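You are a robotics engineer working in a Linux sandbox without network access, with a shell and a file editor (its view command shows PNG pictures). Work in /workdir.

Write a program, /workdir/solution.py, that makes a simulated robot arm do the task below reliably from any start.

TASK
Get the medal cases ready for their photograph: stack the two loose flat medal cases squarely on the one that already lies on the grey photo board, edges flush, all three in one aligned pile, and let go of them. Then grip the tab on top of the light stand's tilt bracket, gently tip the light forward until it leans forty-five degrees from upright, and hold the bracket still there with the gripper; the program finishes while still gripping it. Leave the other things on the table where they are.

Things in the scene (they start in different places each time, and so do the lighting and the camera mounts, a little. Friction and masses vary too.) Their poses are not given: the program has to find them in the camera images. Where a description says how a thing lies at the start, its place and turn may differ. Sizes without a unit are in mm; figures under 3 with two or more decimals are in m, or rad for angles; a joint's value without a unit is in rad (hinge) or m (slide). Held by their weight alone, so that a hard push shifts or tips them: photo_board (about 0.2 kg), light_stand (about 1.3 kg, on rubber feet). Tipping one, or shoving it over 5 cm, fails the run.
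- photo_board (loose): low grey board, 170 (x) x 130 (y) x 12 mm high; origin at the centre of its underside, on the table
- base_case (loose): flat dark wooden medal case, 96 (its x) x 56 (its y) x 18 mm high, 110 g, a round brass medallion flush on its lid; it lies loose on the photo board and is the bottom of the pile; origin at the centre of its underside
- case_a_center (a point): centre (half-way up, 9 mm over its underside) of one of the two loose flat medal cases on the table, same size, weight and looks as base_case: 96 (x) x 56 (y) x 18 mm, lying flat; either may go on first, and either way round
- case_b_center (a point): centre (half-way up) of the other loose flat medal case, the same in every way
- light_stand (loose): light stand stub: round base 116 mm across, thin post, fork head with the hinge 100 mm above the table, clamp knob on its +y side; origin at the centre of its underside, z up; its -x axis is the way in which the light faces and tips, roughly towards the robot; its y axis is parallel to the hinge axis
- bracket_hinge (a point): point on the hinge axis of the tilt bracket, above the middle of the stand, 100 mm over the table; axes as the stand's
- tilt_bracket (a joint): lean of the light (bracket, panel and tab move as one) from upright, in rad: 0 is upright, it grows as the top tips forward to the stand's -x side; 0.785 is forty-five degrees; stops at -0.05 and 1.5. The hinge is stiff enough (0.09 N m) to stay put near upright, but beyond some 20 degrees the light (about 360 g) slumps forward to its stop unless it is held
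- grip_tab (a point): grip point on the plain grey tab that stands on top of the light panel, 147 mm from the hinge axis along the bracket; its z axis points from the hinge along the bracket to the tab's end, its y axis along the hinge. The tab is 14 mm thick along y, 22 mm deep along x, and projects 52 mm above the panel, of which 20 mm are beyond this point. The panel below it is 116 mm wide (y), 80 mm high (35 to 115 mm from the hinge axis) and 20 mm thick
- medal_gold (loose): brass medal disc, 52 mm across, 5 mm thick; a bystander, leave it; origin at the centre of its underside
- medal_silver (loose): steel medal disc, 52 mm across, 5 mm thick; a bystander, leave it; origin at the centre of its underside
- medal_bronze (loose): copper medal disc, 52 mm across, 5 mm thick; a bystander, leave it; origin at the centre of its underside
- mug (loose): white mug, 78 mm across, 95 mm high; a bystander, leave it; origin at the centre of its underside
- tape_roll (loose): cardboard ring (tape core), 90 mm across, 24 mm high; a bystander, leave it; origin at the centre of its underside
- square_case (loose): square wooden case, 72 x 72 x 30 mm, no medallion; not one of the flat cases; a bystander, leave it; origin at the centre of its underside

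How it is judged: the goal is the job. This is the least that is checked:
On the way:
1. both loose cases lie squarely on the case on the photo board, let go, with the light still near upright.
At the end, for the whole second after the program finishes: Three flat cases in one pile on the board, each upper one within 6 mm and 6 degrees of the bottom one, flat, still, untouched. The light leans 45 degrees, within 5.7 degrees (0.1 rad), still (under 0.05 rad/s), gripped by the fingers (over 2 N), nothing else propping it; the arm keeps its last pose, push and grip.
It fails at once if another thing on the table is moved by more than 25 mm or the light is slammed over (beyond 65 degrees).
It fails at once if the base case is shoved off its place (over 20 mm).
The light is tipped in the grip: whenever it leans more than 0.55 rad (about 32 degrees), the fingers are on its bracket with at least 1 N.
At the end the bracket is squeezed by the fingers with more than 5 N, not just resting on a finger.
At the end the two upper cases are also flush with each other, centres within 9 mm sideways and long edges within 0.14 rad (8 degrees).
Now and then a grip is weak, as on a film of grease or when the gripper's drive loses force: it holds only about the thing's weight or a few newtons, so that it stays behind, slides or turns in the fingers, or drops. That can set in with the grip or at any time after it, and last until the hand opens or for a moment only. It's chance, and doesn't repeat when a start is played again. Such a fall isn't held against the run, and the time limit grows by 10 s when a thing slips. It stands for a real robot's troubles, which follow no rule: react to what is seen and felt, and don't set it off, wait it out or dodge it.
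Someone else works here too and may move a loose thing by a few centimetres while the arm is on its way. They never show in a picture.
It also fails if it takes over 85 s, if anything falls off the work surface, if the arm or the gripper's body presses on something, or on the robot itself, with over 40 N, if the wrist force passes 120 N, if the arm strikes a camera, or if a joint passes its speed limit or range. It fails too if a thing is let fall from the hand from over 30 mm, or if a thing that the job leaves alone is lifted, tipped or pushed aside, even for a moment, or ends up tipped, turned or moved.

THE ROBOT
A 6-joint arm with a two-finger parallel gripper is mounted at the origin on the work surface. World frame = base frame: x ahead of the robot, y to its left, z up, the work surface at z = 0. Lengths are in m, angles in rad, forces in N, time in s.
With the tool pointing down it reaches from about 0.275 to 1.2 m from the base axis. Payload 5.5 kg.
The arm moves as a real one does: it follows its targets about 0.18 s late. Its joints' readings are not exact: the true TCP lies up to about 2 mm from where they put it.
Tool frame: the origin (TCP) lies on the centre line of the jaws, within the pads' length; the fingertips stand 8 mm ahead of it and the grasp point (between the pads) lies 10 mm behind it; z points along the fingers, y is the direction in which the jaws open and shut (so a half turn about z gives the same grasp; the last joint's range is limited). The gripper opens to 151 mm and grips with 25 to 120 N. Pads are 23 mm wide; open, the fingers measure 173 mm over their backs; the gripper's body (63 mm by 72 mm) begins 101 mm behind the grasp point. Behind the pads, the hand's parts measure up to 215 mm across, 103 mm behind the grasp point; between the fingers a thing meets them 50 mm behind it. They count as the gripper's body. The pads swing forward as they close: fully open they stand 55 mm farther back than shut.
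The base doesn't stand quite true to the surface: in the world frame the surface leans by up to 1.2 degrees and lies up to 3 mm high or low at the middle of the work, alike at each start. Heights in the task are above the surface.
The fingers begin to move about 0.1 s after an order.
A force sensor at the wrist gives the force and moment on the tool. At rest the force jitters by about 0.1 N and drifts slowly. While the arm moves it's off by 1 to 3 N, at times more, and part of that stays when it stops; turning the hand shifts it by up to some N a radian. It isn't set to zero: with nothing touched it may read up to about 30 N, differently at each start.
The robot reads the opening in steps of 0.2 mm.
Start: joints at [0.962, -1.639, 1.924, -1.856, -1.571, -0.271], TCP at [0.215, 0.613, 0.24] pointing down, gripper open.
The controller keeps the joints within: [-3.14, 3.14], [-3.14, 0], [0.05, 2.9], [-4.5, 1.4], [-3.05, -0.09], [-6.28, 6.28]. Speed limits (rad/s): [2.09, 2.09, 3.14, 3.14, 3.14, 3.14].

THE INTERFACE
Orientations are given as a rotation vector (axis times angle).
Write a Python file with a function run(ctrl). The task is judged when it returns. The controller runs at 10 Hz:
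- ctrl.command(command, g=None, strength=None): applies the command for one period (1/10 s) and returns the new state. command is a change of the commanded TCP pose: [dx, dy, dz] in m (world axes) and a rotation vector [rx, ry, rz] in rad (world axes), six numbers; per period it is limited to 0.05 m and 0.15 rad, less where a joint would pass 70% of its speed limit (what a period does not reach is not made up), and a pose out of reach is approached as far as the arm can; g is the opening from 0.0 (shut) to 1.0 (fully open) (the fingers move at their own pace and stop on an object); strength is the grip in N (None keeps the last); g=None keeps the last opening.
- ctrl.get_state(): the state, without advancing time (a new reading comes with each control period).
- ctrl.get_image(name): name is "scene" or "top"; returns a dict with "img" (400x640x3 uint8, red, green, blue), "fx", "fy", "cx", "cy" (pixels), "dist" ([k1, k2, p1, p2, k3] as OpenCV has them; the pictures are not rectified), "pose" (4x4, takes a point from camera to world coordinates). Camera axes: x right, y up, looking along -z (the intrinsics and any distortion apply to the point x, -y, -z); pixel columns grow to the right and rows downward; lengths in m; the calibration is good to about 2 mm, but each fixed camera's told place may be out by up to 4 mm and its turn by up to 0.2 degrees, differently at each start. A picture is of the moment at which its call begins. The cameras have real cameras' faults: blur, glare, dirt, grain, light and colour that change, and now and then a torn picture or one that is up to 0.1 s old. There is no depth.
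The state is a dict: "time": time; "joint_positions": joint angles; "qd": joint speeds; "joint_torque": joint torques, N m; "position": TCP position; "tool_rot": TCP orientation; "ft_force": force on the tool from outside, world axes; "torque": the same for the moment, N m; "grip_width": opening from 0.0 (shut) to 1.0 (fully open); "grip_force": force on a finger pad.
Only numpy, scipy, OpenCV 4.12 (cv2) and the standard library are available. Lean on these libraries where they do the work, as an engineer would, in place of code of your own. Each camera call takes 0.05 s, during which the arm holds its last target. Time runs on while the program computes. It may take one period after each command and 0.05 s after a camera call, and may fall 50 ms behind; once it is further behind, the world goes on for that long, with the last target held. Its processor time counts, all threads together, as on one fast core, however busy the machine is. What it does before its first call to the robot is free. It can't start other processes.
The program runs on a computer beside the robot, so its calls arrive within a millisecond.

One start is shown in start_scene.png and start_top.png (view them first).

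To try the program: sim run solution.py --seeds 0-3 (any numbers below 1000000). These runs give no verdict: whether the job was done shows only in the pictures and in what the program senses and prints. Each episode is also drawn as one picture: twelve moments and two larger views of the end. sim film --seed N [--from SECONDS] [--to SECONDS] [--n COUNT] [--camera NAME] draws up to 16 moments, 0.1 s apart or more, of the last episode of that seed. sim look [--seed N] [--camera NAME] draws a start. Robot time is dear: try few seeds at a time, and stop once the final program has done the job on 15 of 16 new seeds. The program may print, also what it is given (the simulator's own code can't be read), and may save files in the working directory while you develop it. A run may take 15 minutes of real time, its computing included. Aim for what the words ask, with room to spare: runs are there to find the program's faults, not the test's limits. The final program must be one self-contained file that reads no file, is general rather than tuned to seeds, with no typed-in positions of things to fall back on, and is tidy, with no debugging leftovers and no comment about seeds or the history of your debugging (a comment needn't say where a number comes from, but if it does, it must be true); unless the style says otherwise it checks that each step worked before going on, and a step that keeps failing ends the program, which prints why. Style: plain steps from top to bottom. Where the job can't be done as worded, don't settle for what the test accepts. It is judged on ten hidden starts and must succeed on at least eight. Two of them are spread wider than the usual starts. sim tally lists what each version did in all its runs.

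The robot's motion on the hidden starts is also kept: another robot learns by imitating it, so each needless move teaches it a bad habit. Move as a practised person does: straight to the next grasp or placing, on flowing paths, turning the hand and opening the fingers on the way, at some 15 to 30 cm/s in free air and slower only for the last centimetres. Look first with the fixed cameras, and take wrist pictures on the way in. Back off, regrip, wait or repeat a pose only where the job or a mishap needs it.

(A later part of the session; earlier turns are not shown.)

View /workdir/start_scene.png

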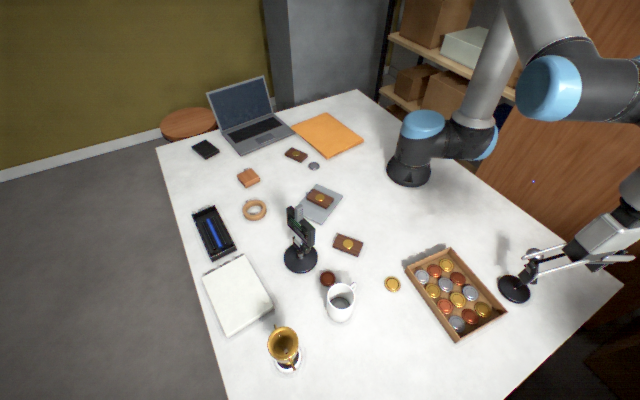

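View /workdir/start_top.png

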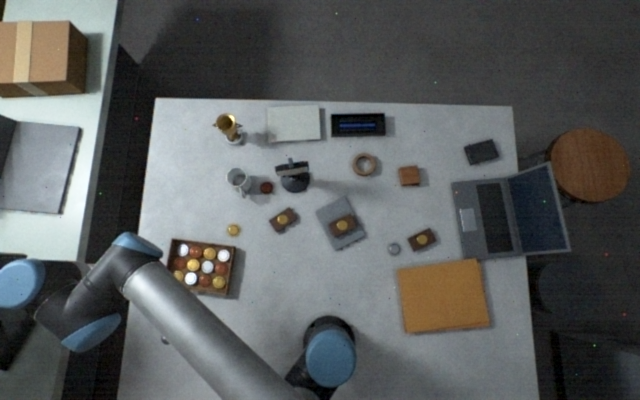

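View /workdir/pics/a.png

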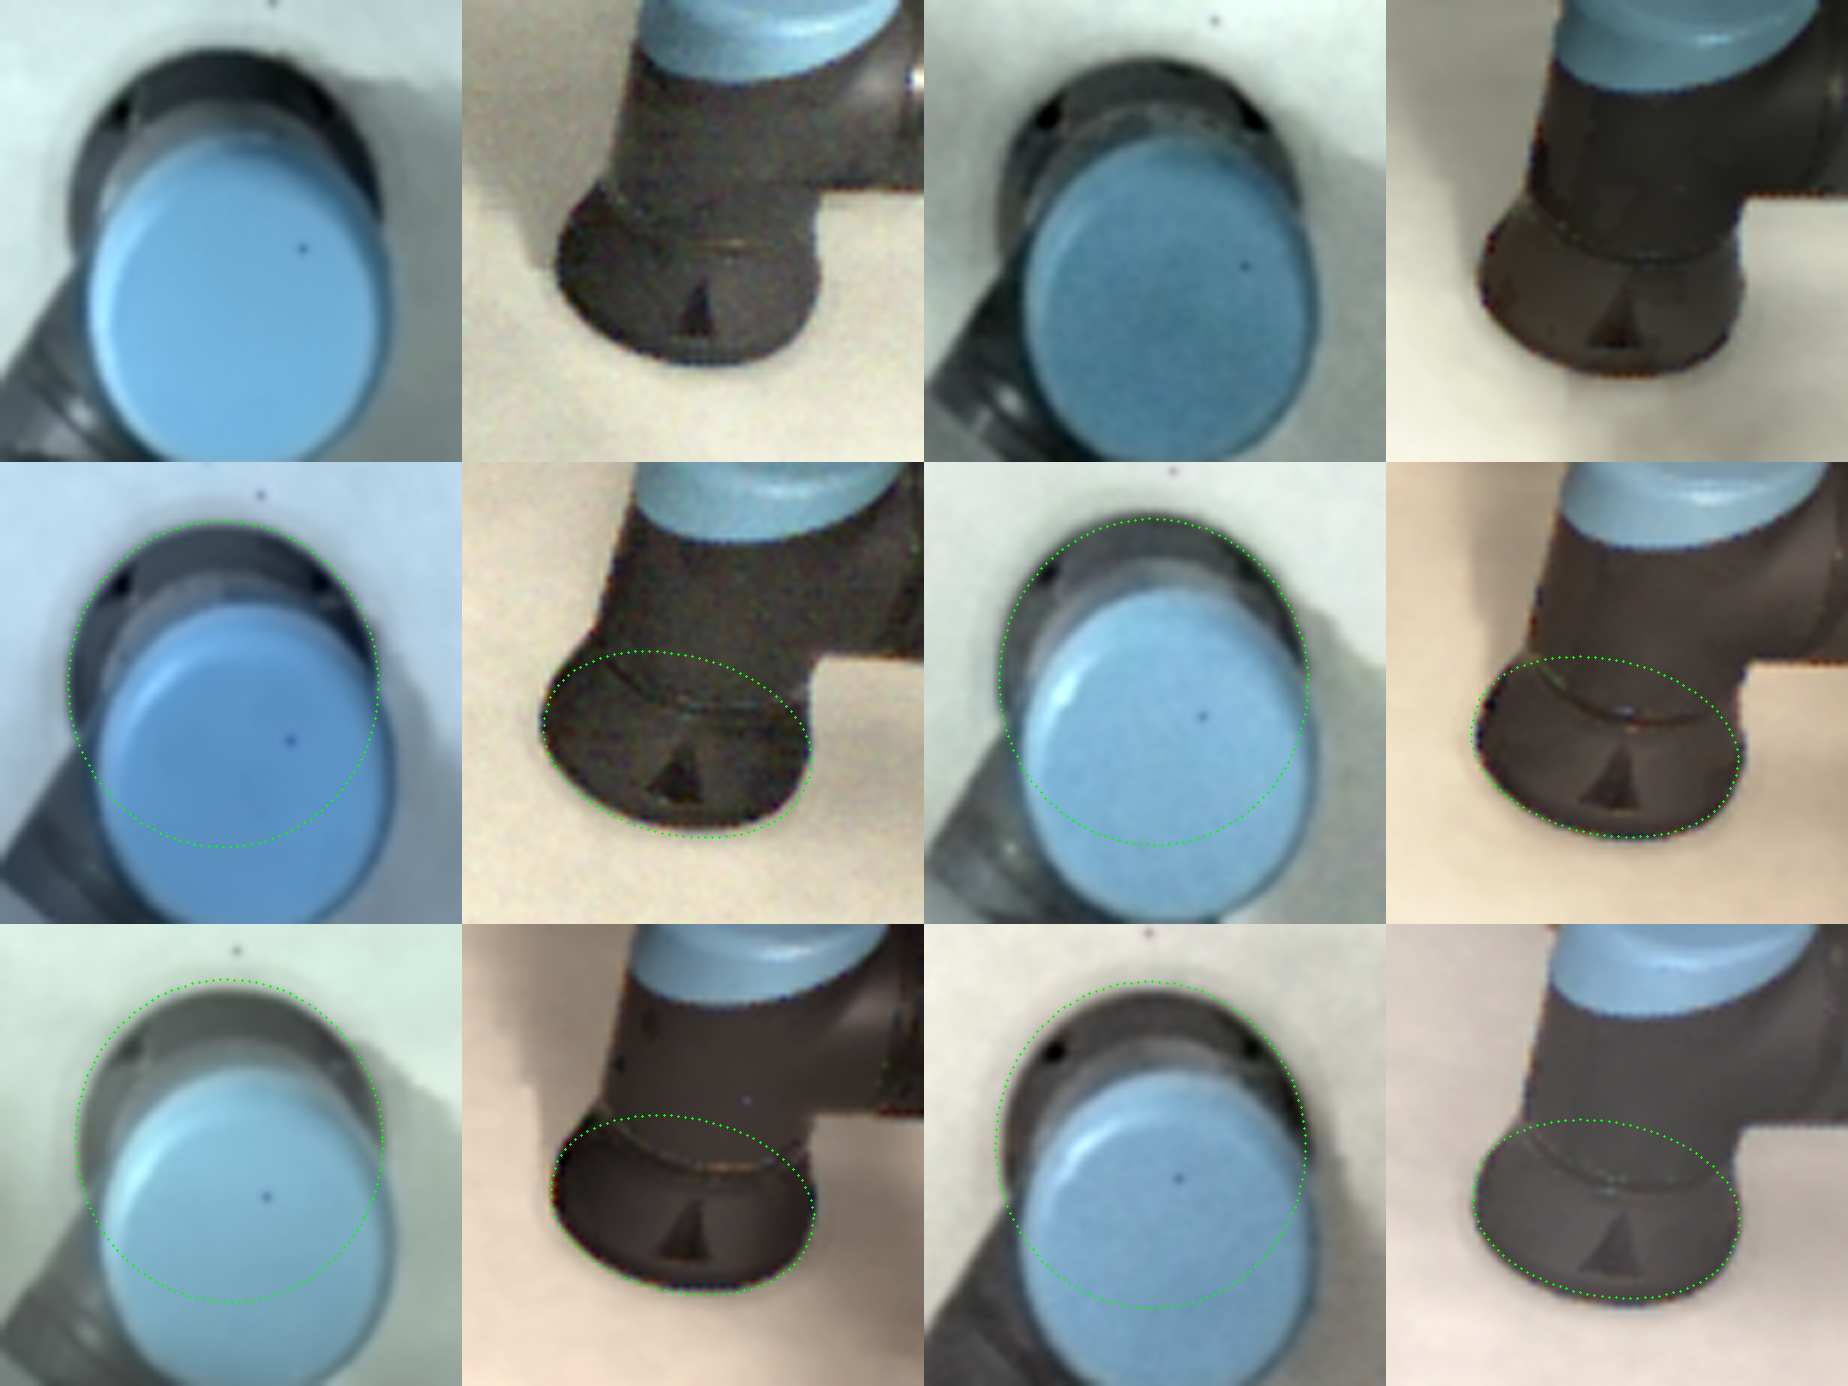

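```bash
cd /workdir; python3 - <<'E'
s=open('vis.py').read()
s=s.replace("G=dict(med=.020,base_h=.012,base_r=.058,px=0.,pt=.020,foot=.095,footh=.02,tabx=0.)","G=dict(med=.020,base_h=.010,base_r=.058,px=-.012,pt=.020,foot=.095,footh=.01,tabx=0.,fw=.108,fh=.072,fx=-.022)")
s=s.replace("(box([.022,.014,.052],.115,G['tabx'])@B.T+h,DARK)]","(box([.022,.014,.052],.115,G['tabx'])@B.T+h,DARK),((box([0,G['fw'],G['fh']],.075-G['fh']/2,G['fx'])[[0,1,3,2]])@B.T+h,BRIGHT)]")
s=s.replace("[(cylinder(p[0],0,G['footh']),DARK),(cylinder(.08,.07,.25),COVER),(box([.5,.5,.1],0,-.25)@rot_z(p[1]).T,COVER)]","[(cylinder(G['foot'],0,G['footh']),DARK),(cylinder(.08,.09,.25),COVER)]")
s=s.replace("        uv=view.project(v);i=","        if kind==BRIGHT and np.cross(v[1]-v[0],v[2]-v[1])@(view.eye-v[0])<0: first+=len(v);continue\n        uv=view.project(v);i=")
s=s.replace("fix=np.zeros(6)","fix=np.zeros(7)").replace("fix[3:])","fix[3:6])").replace("T=s.shot['pose'];","s.fix=fix;T=s.shot['pose'];")
s=s.replace("*e[2]).sum(1)\n","*e[2]).sum(1)+view.fix[6]\n")
s+='''
CS=np.array([.0023]*3+[.002]*3+[.3])
def bundle(views,things,reaches=(2.5,1.5),gk=()):
    """things: list of [shape_of,p,sig]"""
    ps=[np.array(t[1],float) for t in things];cut=np.cumsum([7]*len(views)+[len(p) for p in ps])
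    x0=np.concatenate([np.zeros(7*len(views))]+ps+[[G[k] for k in gk]]);sig=np.concatenate([CS]*len(views)+[t[2] for t in things]+[[.01]*len(gk)])
    z=np.zeros(len(x0));z[:7*len(views)]=np.concatenate([v.fix/CS for v in views])
    def unpack(z):
        parts=np.split(x0+z*sig,cut)
        for v,f in zip(views,parts): v.correct(f)
        for k,a in zip(gk,parts[-1]): G[k]=a
        return parts[len(views):-1]
    for reach in reaches:
        E=[[edges(v,t[0](p),reach) for v in views] for t,p in zip(things,unpack(z))]
        def f(z):
            r=[]
            for t,p,es in zip(things,unpack(z),E):
                V=verts(t[0](p));r+=[misfit(v,V,e)*e[3] for v,e in zip(views,es)]
            r=np.concatenate(r)
            return np.r_[np.sign(r)*.4*np.sqrt(np.log1p((r/.4)**2)),.6*z]
        z=least_squares(f,z,max_nfev=6).x
    ps=unpack(z)
    sup=[[(abs(misfit(v,verts(t[0](p)),e))<.7).sum()/e[5] for v,e in zip(views,es)] for t,p,es in zip(things,ps,E)]
    return ps,np.array(sup)
'''
open('vis.py','w').write(s)
E
cat > t1.py <<'E'
from vis import *
import pickle,time
np.set_printoptions(precision=3,suppress=True,linewidth=200)
res={};pics=[];GG=[];G0=dict(G);gk=('med','base_h','px','pt','foot','tabx','fw','fh','fx');HH=[]
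for s in range(20):
    G.update(G0)
    d=pickle.load(open('data/s%02d.pkl'%s,'rb'));t0=time.process_time()
    vs=top,sc=View(d['top']),View(d['scene'])
    foot=[foot_shape,[],[]]
    bundle(vs,[foot],(4,2))
    cand=[]
    for x in (.38,.66):
        for y in (-.42,-.14,.14,.42):
            dd=np.arange(-.15,.151,.003);yaws=np.radians(np.arange(0,180,12))
            m=np.array([score_map(top,case_shape,[x,y,a,.024],.024,dd,dd) for a in yaws]);b=m.max(0)
            for i,j in zip(*np.where((b==cv2.dilate(b,np.ones((15,15))))&(b>.15))): cand.append((b[i,j],[x+dd[i],y+dd[j],yaws[m[:,i,j].argmax()],.024]))
    cand.sort(key=lambda t:-t[0]);keep=[]
    for sco,p in cand:
        if all(np.hypot(p[0]-q[0],p[1]-q[1])>.05 for _,q in keep): keep.append((sco,p))
    cases=[fit([top,sc],case_shape,p,[.01,.01,.2,.01]) for _,p in keep[:3]]
    cases.sort(key=lambda c:c[0][3])
    c=[search([top,sc],disc_shape,[[x,y]],0,.12) for x in (.48,.70) for y in (-.22,0,.22)]
    sco,p=max(c,key=lambda t:t[0])
    sc2,p=search([top,sc],stand_shape,[[*p,a,l] for a in np.arange(-1,1.01,.125) for l in (0,.08,.16)],0,.009)
    st,q=fit([top,sc],stand_shape,p,[.01,.01,.2,.1])
    th=[foot,[stand_shape,st,[.01,.01,.2,.1]]]+[[case_shape,[*c[0][:3],h],[.01,.01,.2,.001]] for c,h in zip(cases,(.018,.018,.03))]
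    t1=time.process_time()
    ps,sup=bundle(vs,th,gk=gk);st=ps[1];GG.append([G[k] for k in gk]);HH+=[[*c[0][:2],c[0][3]-h] for c,h in zip(cases,(.018,.018,.03))]
    print(s,np.array([k[0] for k in keep[:5]]).round(2),np.array([c[0][3]*1e3 for c in cases]).round(1),np.sort([a[0] for a in c])[::-1][:3].round(2),round(sc2,2),st,sup.round(1).ravel(),round(t1-t0,2),round(time.process_time()-t1,2))
    res[s]=(ps,top.fix,sc.fix)
    pics.append(np.hstack([draw(top,[stand_shape(st)],on_table(*st[:2],.1),38,4),draw(sc,[stand_shape(st)],on_table(*st[:2],.12),38,4)]))
pickle.dump(res,open('res.pkl','wb'))
print(gk,np.median(GG,0)*1e3,np.std(GG,0)*1e3)
for i in (1,2):
    F=np.array([r[i] for r in res.values()])*([1e3]*6+[1]);print(F.mean(0),F.std(0))
HH=np.array(HH);print(np.linalg.lstsq(np.c_[np.ones(len(HH)),HH[:,0]-.5,HH[:,1]],HH[:,2])[0]*1e3)
cv2.imwrite('pics/a.png',np.vstack([np.hstack(pics[i:i+3]) for i in range(0,18,3)])[...,::-1])
E
OMP_NUM_THREADS=1 python3 t1.py | sed 's/np.float64//g'
```

View /workdir/pics/a.png

```text
0 [0.77 0.7  0.7  0.47 0.39] [13.  18.  26.7] [0.64 0.57 0.45] 0.62 [ 0.58   0.155 -0.213  0.032] [1.  0.9 0.8 0.9 1.  1.  0.9 0.8 0.8 1. ] 0.86 0.21
1 [0.79 0.69 0.52 0.47 0.41] [14.6 16.5 29.9] [0.6  0.57 0.48] 0.71 [0.54  0.118 0.032 0.051] [1.  0.8 0.9 1.  1.  1.  1.  1.  0.6 0.9] 0.68 0.22
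2 [0.79 0.75 0.54 0.45 0.44] [10.8 18.8 24.9] [0.67 0.49 0.4 ] 0.67 [0.548 0.01  0.171 0.082] [0.9 0.9 0.9 0.9 1.  0.9 0.9 0.9 0.7 0.7] 0.65 0.22
3 [0.77 0.73 0.62 0.44 0.4 ] [14.2 16.6 26.7] [0.55 0.5  0.43] 0.66 [0.655 0.174 0.186 0.18 ] [0.9 0.9 0.9 0.9 0.9 0.8 0.8 0.8 0.8 1. ] 0.66 0.21
4 [0.74 0.68 0.51 0.42 0.41] [14.1 14.8 25.2] [0.72 0.47 0.43] 0.66 [ 0.672 -0.033  0.4    0.173] [1.  0.8 0.9 1.  0.9 0.8 0.9 0.7 0.7 0.9] 0.66 0.22
5 [0.75 0.74 0.55 0.47 0.44] [12.2 14.2 26.3] [0.55 0.49 0.48] 0.68 [ 0.637 -0.016 -0.235  0.075] [1.  0.9 0.9 1.  1.  0.8 0.9 1.  0.7 1. ] 0.67 0.22
6 [0.73 0.69 0.58 0.43 0.43] [13.5 13.9 26.5] [0.63 0.47 0.46] 0.71 [ 0.615  0.112 -0.156  0.028] [1.  0.9 0.8 0.9 0.9 0.8 0.9 0.9 0.6 0.9] 0.68 0.22
7 [0.72 0.69 0.6  0.43 0.42] [15.4 16.4 28. ] [0.71 0.51 0.5 ] 0.57 [ 0.6    0.059 -0.529  0.021] [1.  0.9 0.9 0.9 1.  0.7 0.8 0.9 0.8 0.8] 0.66 0.21
8 [0.72 0.7  0.62 0.43 0.41] [15.  15.7 27.5] [0.48 0.44 0.41] 0.34 [ 0.414 -0.127 -0.495  0.108] [0.9 0.9 0.3 0.2 0.9 0.9 0.9 0.8 0.7 1. ] 0.64 0.2
9 [0.77 0.74 0.57 0.49 0.44] [14.2 15.4 27.3] [0.68 0.48 0.47] 0.66 [ 0.663  0.012 -0.287  0.153] [0.9 0.8 0.9 1.  1.  0.8 0.8 1.  0.7 1. ] 0.65 0.21
10 [0.8  0.79 0.61 0.47 0.43] [14.1 14.7 28.6] [0.72 0.52 0.48] 0.66 [ 0.665  0.045 -0.393  0.15 ] [1.  0.9 0.9 0.9 1.  1.  1.  0.9 0.7 0.9] 0.64 0.21
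11 [0.71 0.71 0.62 0.44 0.39] [13.8 15.5 28. ] [0.69 0.51 0.44] 0.63 [0.627 0.041 0.474 0.032] [1.  0.8 0.8 1.  1.  0.8 0.7 0.9 0.7 1. ] 0.62 0.21
12 [0.78 0.72 0.63 0.47 0.46] [16.3 16.6 28.9] [0.63 0.5  0.46] 0.68 [0.643 0.108 0.501 0.162] [0.9 0.9 0.8 1.  0.9 1.  1.  0.8 0.8 1. ] 0.63 0.21
13 [0.76 0.72 0.51 0.45 0.42] [17.9 18.4 32.4] [0.52 0.42 0.4 ] 0.63 [0.611 0.218 0.268 0.142] [0.9 0.9 0.8 0.9 0.9 1.  0.9 0.8 0.7 1. ] 0.65 0.21
14 [0.8  0.76 0.56 0.49 0.4 ] [15.1 15.9 28.7] [0.49 0.47 0.47] 0.66 [0.652 0.174 0.439 0.157] [0.9 0.9 0.9 1.  0.9 1.  0.8 1.  0.7 1. ] 0.64 0.21
15 [0.8  0.77 0.63 0.48 0.45] [16.4 18.7 30.8] [0.73 0.55 0.4 ] 0.63 [0.561 0.181 0.005 0.195] [0.9 0.9 0.7 0.8 1.  0.8 0.9 1.  0.8 0.9] 0.63 0.21
16 [0.82 0.75 0.45 0.45 0.44] [13.6 15.6 16.4] [0.46 0.44 0.41] 0.63 [0.641 0.119 0.202 0.049] [1.  0.9 0.9 0.9 1.  0.8 1.  1.  0.4 0.3] 0.66 0.21
17 [0.79 0.76 0.62 0.49 0.45] [12.  14.4 30.2] [0.78 0.54 0.38] 0.58 [ 0.555 -0.039 -0.702  0.059] [0.9 0.9 0.9 0.8 1.  0.7 1.  1.  0.7 0.6] 0.64 0.21
18 [0.76 0.72 0.49 0.49 0.45] [15.5 16.1 28.7] [0.45 0.43 0.41] 0.66 [0.653 0.136 0.051 0.118] [1.  0.8 0.9 0.9 0.9 1.  1.  1.  0.6 0.9] 0.67 0.22
19 [0.77 0.64 0.54 0.46 0.39] [16.4 16.4 29.3] [0.49 0.42 0.41] 0.35 [ 0.683 -0.099  0.812  0.303] [0.9 0.9 0.3 0.4 0.8 0.8 1.  1.  0.8 0.8] 0.68 0.21
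('med', 'base_h', 'px', 'pt', 'foot', 'tabx', 'fw', 'fh', 'fx') [ 18.045  10.867  -5.801  17.791  95.428  -0.69  106.746  73.994 -16.947] [0.265 1.43  3.395 3.788 0.263 4.545 1.635 3.483 2.66 ]
[ 0.325 -0.468 -0.706 -0.345 -0.374  0.359 -0.101] [1.331 1.051 1.108 1.187 1.441 0.898 0.057]
[ 0.754 -0.071  0.618 -0.797 -0.122  0.079 -0.153] [1.229 1.06  1.399 1.116 1.294 1.18  0.042]
[ -2.715 -13.943   2.738]
```

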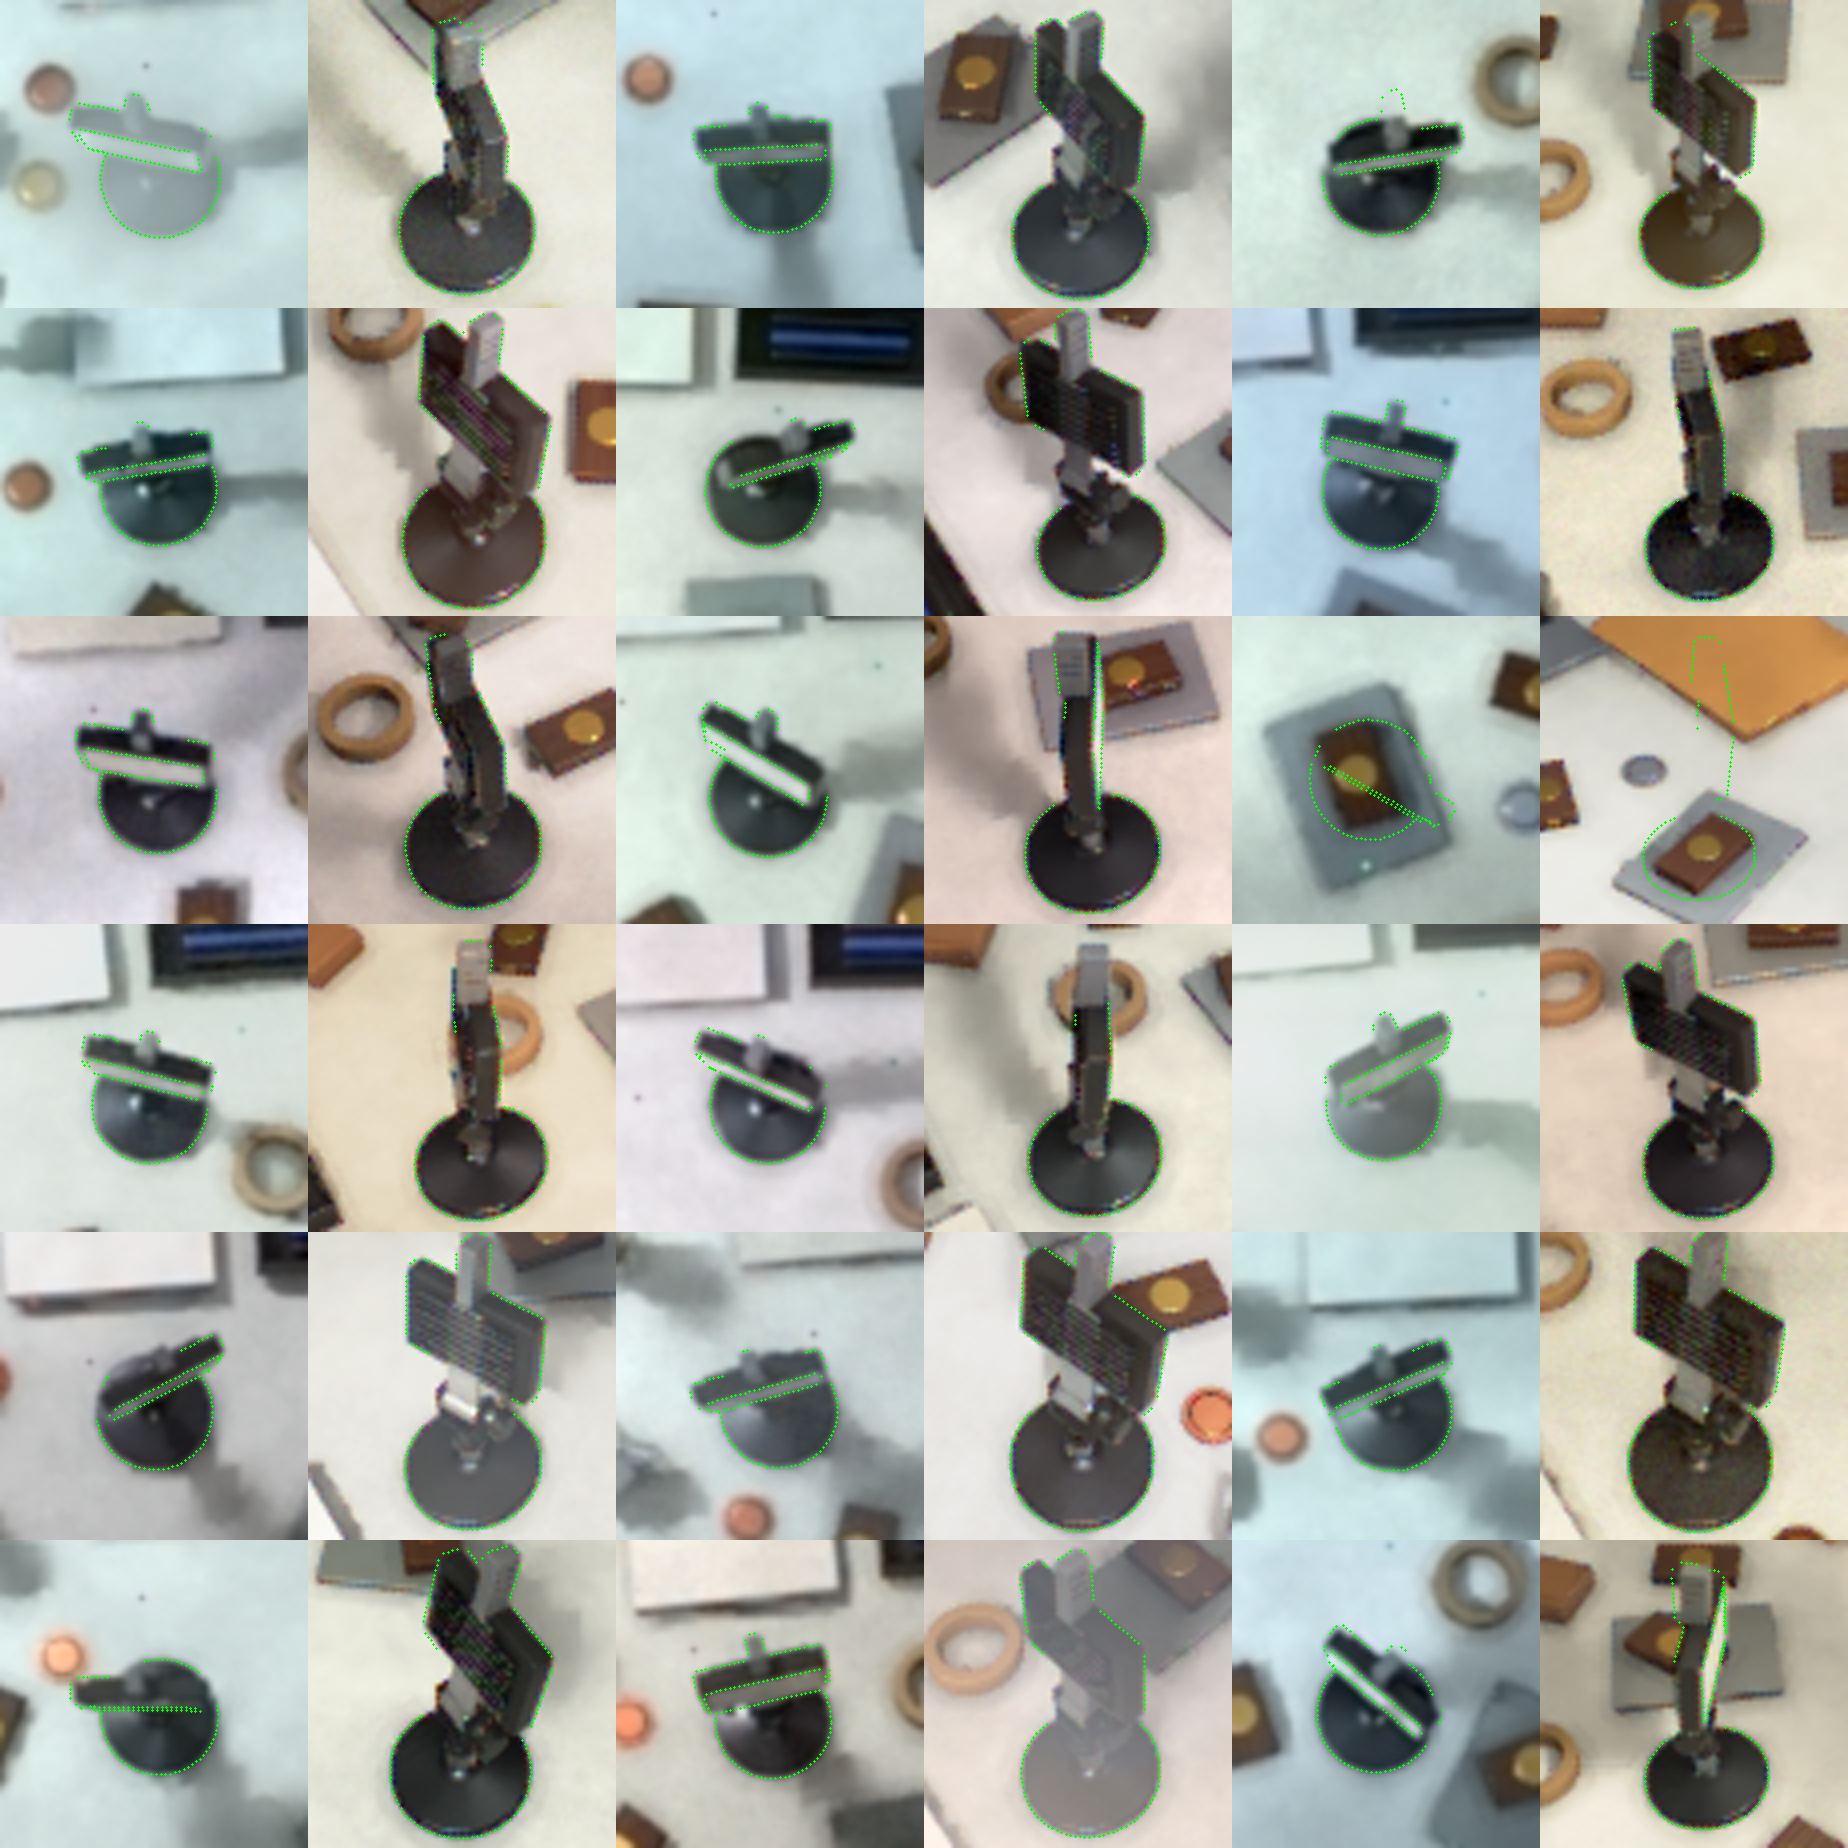

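```bash
cd /workdir; python3 - <<'E'
s=open('vis.py').read()
s=s.replace("med=.020,base_h=.010,base_r=.058,px=-.012,pt=.020,foot=.095,footh=.01,tabx=0.,fw=.108,fh=.072,fx=-.022","med=.018,base_h=.011,base_r=.058,px=-.006,pt=.020,foot=.095,footh=.01,tabx=0.,fw=.107,fh=.073,fx=-.017,footz=0.,medz=0.")
s=s.replace("cylinder(G['foot'],0,G['footh'])","cylinder(G['foot'],G['footz'],G['footh'])").replace("(CIRCLE*G['med']@R.T+o","((CIRCLE*G['med']+UP*G['medz'])@R.T+o")
s=s.replace("_,uv,n,_=outline(view,shape_of(p))","_,uv,n,ids=outline(view,shape_of(p));w=1/(np.bincount(ids)[ids]+10)").replace("n/len(n))","n*(w/w.sum())[:,None])")
s+='''
def mug_shape(p):
    return [(CIRCLE*.036+on_table(p[0],p[1],.095),DARK)]
'''
open('vis.py','w').write(s)
s=open('t1.py').read()
s=s.replace("gk=('med','base_h','px','pt','foot','tabx','fw','fh','fx')","gk=('med','medz','base_h','px','pt','fw','fh','fx','footz','footh')")
s=s.replace("search([top,sc],disc_shape","search([sc],disc_shape").replace("(0,.08,.16)","(0,.06,.12,.18)")
s=s.replace("    res[s]=(ps","""    mm=sorted([search(vs,mug_shape,[[x,y]],.095,.09) for x in (.36,.54,.72) for y in (-.45,-.27,-.09,.09,.27,.45)],key=lambda t:-t[0]);print('    mug',[(round(float(a),2),b) for a,b in mm[:3]])
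    res[s]=(ps""")
s=s.replace("[draw(top,[stand_shape(st)],on_table(*st[:2],.1),38,4),draw(sc,[stand_shape(st)],on_table(*st[:2],.12),38,4)]","[draw(v,[mug_shape(mm[0][1])],on_table(*mm[0][1],.05),38,4) for v in vs]")
open('t1.py','w').write(s)
E
OMP_NUM_THREADS=1 python3 t1.py | sed 's/np.float64//g;s/array//g'
```

View /workdir/pics/a.png

```text
0 [0.79 0.76 0.72 0.51 0.44] [13.  18.4 27.1] [0.71 0.6  0.5 ] 0.62 [ 0.58   0.155 -0.215  0.025] [1.  1.  0.9 0.9 1.  1.  0.9 0.8 0.8 1. ] 0.74 0.22
    mug [(0.49, ([0.579, 0.423])), (0.4, ([0.786, 0.405])), (0.39, ([ 0.477, -0.021]))]
1 [0.81 0.68 0.55 0.52 0.42] [14.2 16.8 29.8] [0.64 0.53 0.5 ] 0.25 [ 0.6   -0.223  0.741  0.256] [0.9 1.  0.3 0.4 1.  1.  1.  1.  0.6 0.9] 0.7 0.21
    mug [(0.53, ([0.477, 0.51 ])), (0.39, ([0.774, 0.387])), (0.37, ([0.501, 0.096]))]
2 [0.79 0.77 0.58 0.49 0.45] [10.7 19.4 24.8] [0.74 0.59 0.44] 0.59 [0.548 0.01  0.172 0.101] [0.9 1.  0.9 0.9 1.  0.9 0.9 0.9 0.6 0.7] 0.74 0.22
    mug [(0.53, ([0.45, 0.54])), (0.41, ([0.45, 0.54])), (0.39, ([0.786, 0.405]))]
3 [0.75 0.73 0.67 0.44 0.43] [13.8 17.7 27.1] [0.55 0.51 0.45] 0.2 [ 0.526 -0.215  1.26   0.139] [0.9 1.  0.3 0.1 0.9 0.8 0.8 0.8 0.8 1. ] 0.67 0.21
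    mug [(0.46, ([0.444, 0.387])), (0.45, ([0.786, 0.405])), (0.38, ([0.609, 0.15 ]))]
4 [0.76 0.66 0.54 0.45 0.44] [14.  14.5 25.9] [0.7  0.53 0.44] 0.69 [ 0.672 -0.033  0.4    0.182] [1.  1.  0.9 1.  0.9 0.8 0.9 0.8 0.7 0.9] 0.7 0.22
    mug [(0.51, ([0.459, 0.477])), (0.4, ([0.795, 0.423])), (0.38, ([ 0.627, -0.294]))]
5 [0.77 0.74 0.57 0.51 0.47] [11.7 14.4 26.3] [0.66 0.49 0.48] 0.74 [ 0.636 -0.017 -0.231  0.064] [0.9 1.  0.9 1.  0.9 0.8 0.9 1.  0.7 1. ] 0.68 0.22
    mug [(0.39, ([0.699, 0.33 ])), (0.38, ([ 0.51 , -0.135])), (0.37, ([0.741, 0.372]))]
6 [0.72 0.67 0.61 0.51 0.46] [13.2 14.1 27.2] [0.7  0.49 0.45] 0.73 [ 0.615  0.112 -0.15   0.03 ] [1.  1.  0.9 1.  1.  0.8 0.9 0.9 0.6 0.9] 0.69 0.22
    mug [(0.66, ([0.468, 0.513])), (0.46, ([0.798, 0.42 ])), (0.44, ([ 0.516, -0.099]))]
7 [0.71 0.7  0.64 0.45 0.45] [15.4 16.2 28.3] [0.75 0.47 0.46] 0.58 [ 0.599  0.059 -0.533  0.035] [1.  1.  0.9 0.9 1.  0.8 0.8 0.9 0.7 0.8] 0.73 0.22
    mug [(0.68, ([0.507, 0.513])), (0.4, ([0.786, 0.405])), (0.33, ([ 0.525, -0.072]))]
8 [0.72 0.72 0.66 0.48 0.47] [15.5 15.8 27.6] [0.55 0.55 0.46] 0.27 [ 0.372 -0.114 -0.646  0.145] [0.9 1.  0.3 0.3 1.  0.8 0.9 0.9 0.7 1. ] 0.76 0.21
    mug [(0.56, ([0.528, 0.36 ])), (0.44, ([0.792, 0.408])), (0.41, ([ 0.438, -0.054]))]
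9 [0.76 0.75 0.6  0.51 0.5 ] [13.6 16.  27.7] [0.8  0.47 0.46] 0.7 [ 0.662  0.011 -0.278  0.162] [0.9 1.  0.9 1.  1.  0.8 0.8 1.  0.6 1. ] 0.69 0.22
    mug [(0.41, ([0.501, 0.477])), (0.32, ([0.771, 0.381])), (0.32, ([ 0.456, -0.012]))]
10 [0.82 0.8  0.67 0.5  0.44] [14.4 14.6 28.6] [0.77 0.58 0.47] 0.68 [ 0.665  0.045 -0.387  0.161] [1.  1.  0.9 1.  1.  0.9 1.  1.  0.7 0.9] 0.69 0.22
    mug [(0.55, ([0.444, 0.465])), (0.41, ([0.786, 0.405])), (0.38, ([0.45, 0.  ]))]
11 [0.73 0.7  0.64 0.49 0.43] [13.9 15.8 28.1] [0.73 0.52 0.44] 0.68 [0.627 0.041 0.469 0.035] [1.  1.  0.8 1.  1.  0.8 0.7 0.9 0.7 1. ] 0.7 0.24
    mug [(0.5, ([0.495, 0.324])), (0.35, ([ 0.603, -0.375])), (0.32, ([ 0.534, -0.264]))]
12 [0.78 0.75 0.67 0.5  0.45] [15.4 17.2 28.6] [0.6  0.56 0.51] 0.72 [0.643 0.108 0.501 0.185] [0.9 1.  0.8 1.  0.9 1.  1.  0.9 0.8 1. ] 0.73 0.22
    mug [(0.42, ([0.591, 0.345])), (0.33, ([0.774, 0.384])), (0.32, ([0.591, 0.093]))]
13 [0.78 0.76 0.57 0.49 0.47] [17.7 18.4 32.5] [0.5  0.49 0.41] 0.64 [0.612 0.219 0.263 0.153] [0.9 1.  0.9 0.9 0.9 1.  0.9 0.8 0.7 1. ] 0.72 0.22
    mug [(0.41, ([0.771, 0.381])), (0.37, ([0.564, 0.405])), (0.35, ([0.57 , 0.207]))]
14 [0.79 0.79 0.61 0.52 0.48] [15.3 15.8 29.1] [0.49 0.47 0.46] 0.27 [ 0.427 -0.158  0.812 -0.112] [0.9 1.  0.3 0.3 1.  1.  0.8 1.  0.7 1. ] 0.67 0.24
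    mug [(0.43, ([0.615, 0.408])), (0.39, ([0.768, 0.381])), (0.38, ([0.732, 0.339]))]
15 [0.81 0.79 0.67 0.52 0.46] [16.2 19.4 31.4] [0.71 0.55 0.39] 0.62 [0.561 0.18  0.036 0.177] [0.9 1.  0.8 0.9 1.  0.8 0.9 1.  0.8 0.9] 0.71 0.22
    mug [(0.55, ([0.45 , 0.477])), (0.42, ([0.741, 0.375])), (0.4, ([0.453, 0.48 ]))]
16 [0.8  0.8  0.51 0.48 0.47] [13.3 16.3 26.4] [0.45 0.41 0.41] 0.64 [0.641 0.119 0.202 0.059] [1.  1.  0.9 0.9 1.  0.8 1.  1.  0.5 0.4] 0.71 0.22
    mug [(0.38, ([0.738, 0.372])), (0.37, ([0.717, 0.357])), (0.36, ([0.603, 0.093]))]
17 [0.8  0.77 0.65 0.51 0.47] [12.3 15.4 30. ] [0.81 0.56 0.41] 0.52 [ 0.555 -0.039 -0.701  0.095] [0.9 1.  0.9 0.9 1.  0.7 1.  1.  0.7 0.6] 0.7 0.24
    mug [(0.62, ([0.57 , 0.348])), (0.42, ([0.792, 0.423])), (0.34, ([0.417, 0.324]))]
18 [0.79 0.76 0.56 0.53 0.51] [15.2 15.9 28.7] [0.45 0.45 0.44] 0.24 [ 0.404  0.096 -0.024  0.122] [1.  1.  0.3 0.1 0.9 1.  1.  1.  0.7 0.9] 0.72 0.21
    mug [(0.37, ([0.615, 0.108])), (0.36, ([ 0.453, -0.393])), (0.36, ([0.525, 0.351]))]
19 [0.79 0.7  0.61 0.49 0.42] [16.5 16.8 29.3] [0.51 0.48 0.46] 0.6 [0.627 0.197 0.211 0.022] [0.9 1.  0.9 0.9 1.  1.  0.8 0.8 0.8 0.8] 0.71 0.22
    mug [(0.45, ([0.588, 0.171])), (0.38, ([0.795, 0.426])), (0.3, ([0.528, 0.417]))]
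('med', 'medz', 'base_h', 'px', 'pt', 'fw', 'fh', 'fx', 'footz', 'footh') [ 18.077  -1.738  10.824  -4.801  17.762 106.887  76.696 -15.978  -0.906  21.479] [0.225 0.539 3.749 1.255 1.912 2.26  3.291 1.373 1.155 1.048]
[ 0.203 -0.495 -0.363 -0.408 -0.187  0.474 -0.102] [1.372 1.054 1.041 1.15  1.425 0.816 0.057]
[ 0.516 -0.217  0.512 -0.78  -0.266 -0.024 -0.165] [1.391 1.108 1.285 1.017 0.924 1.109 0.039]
[-2.2   -3.621  3.791]
```

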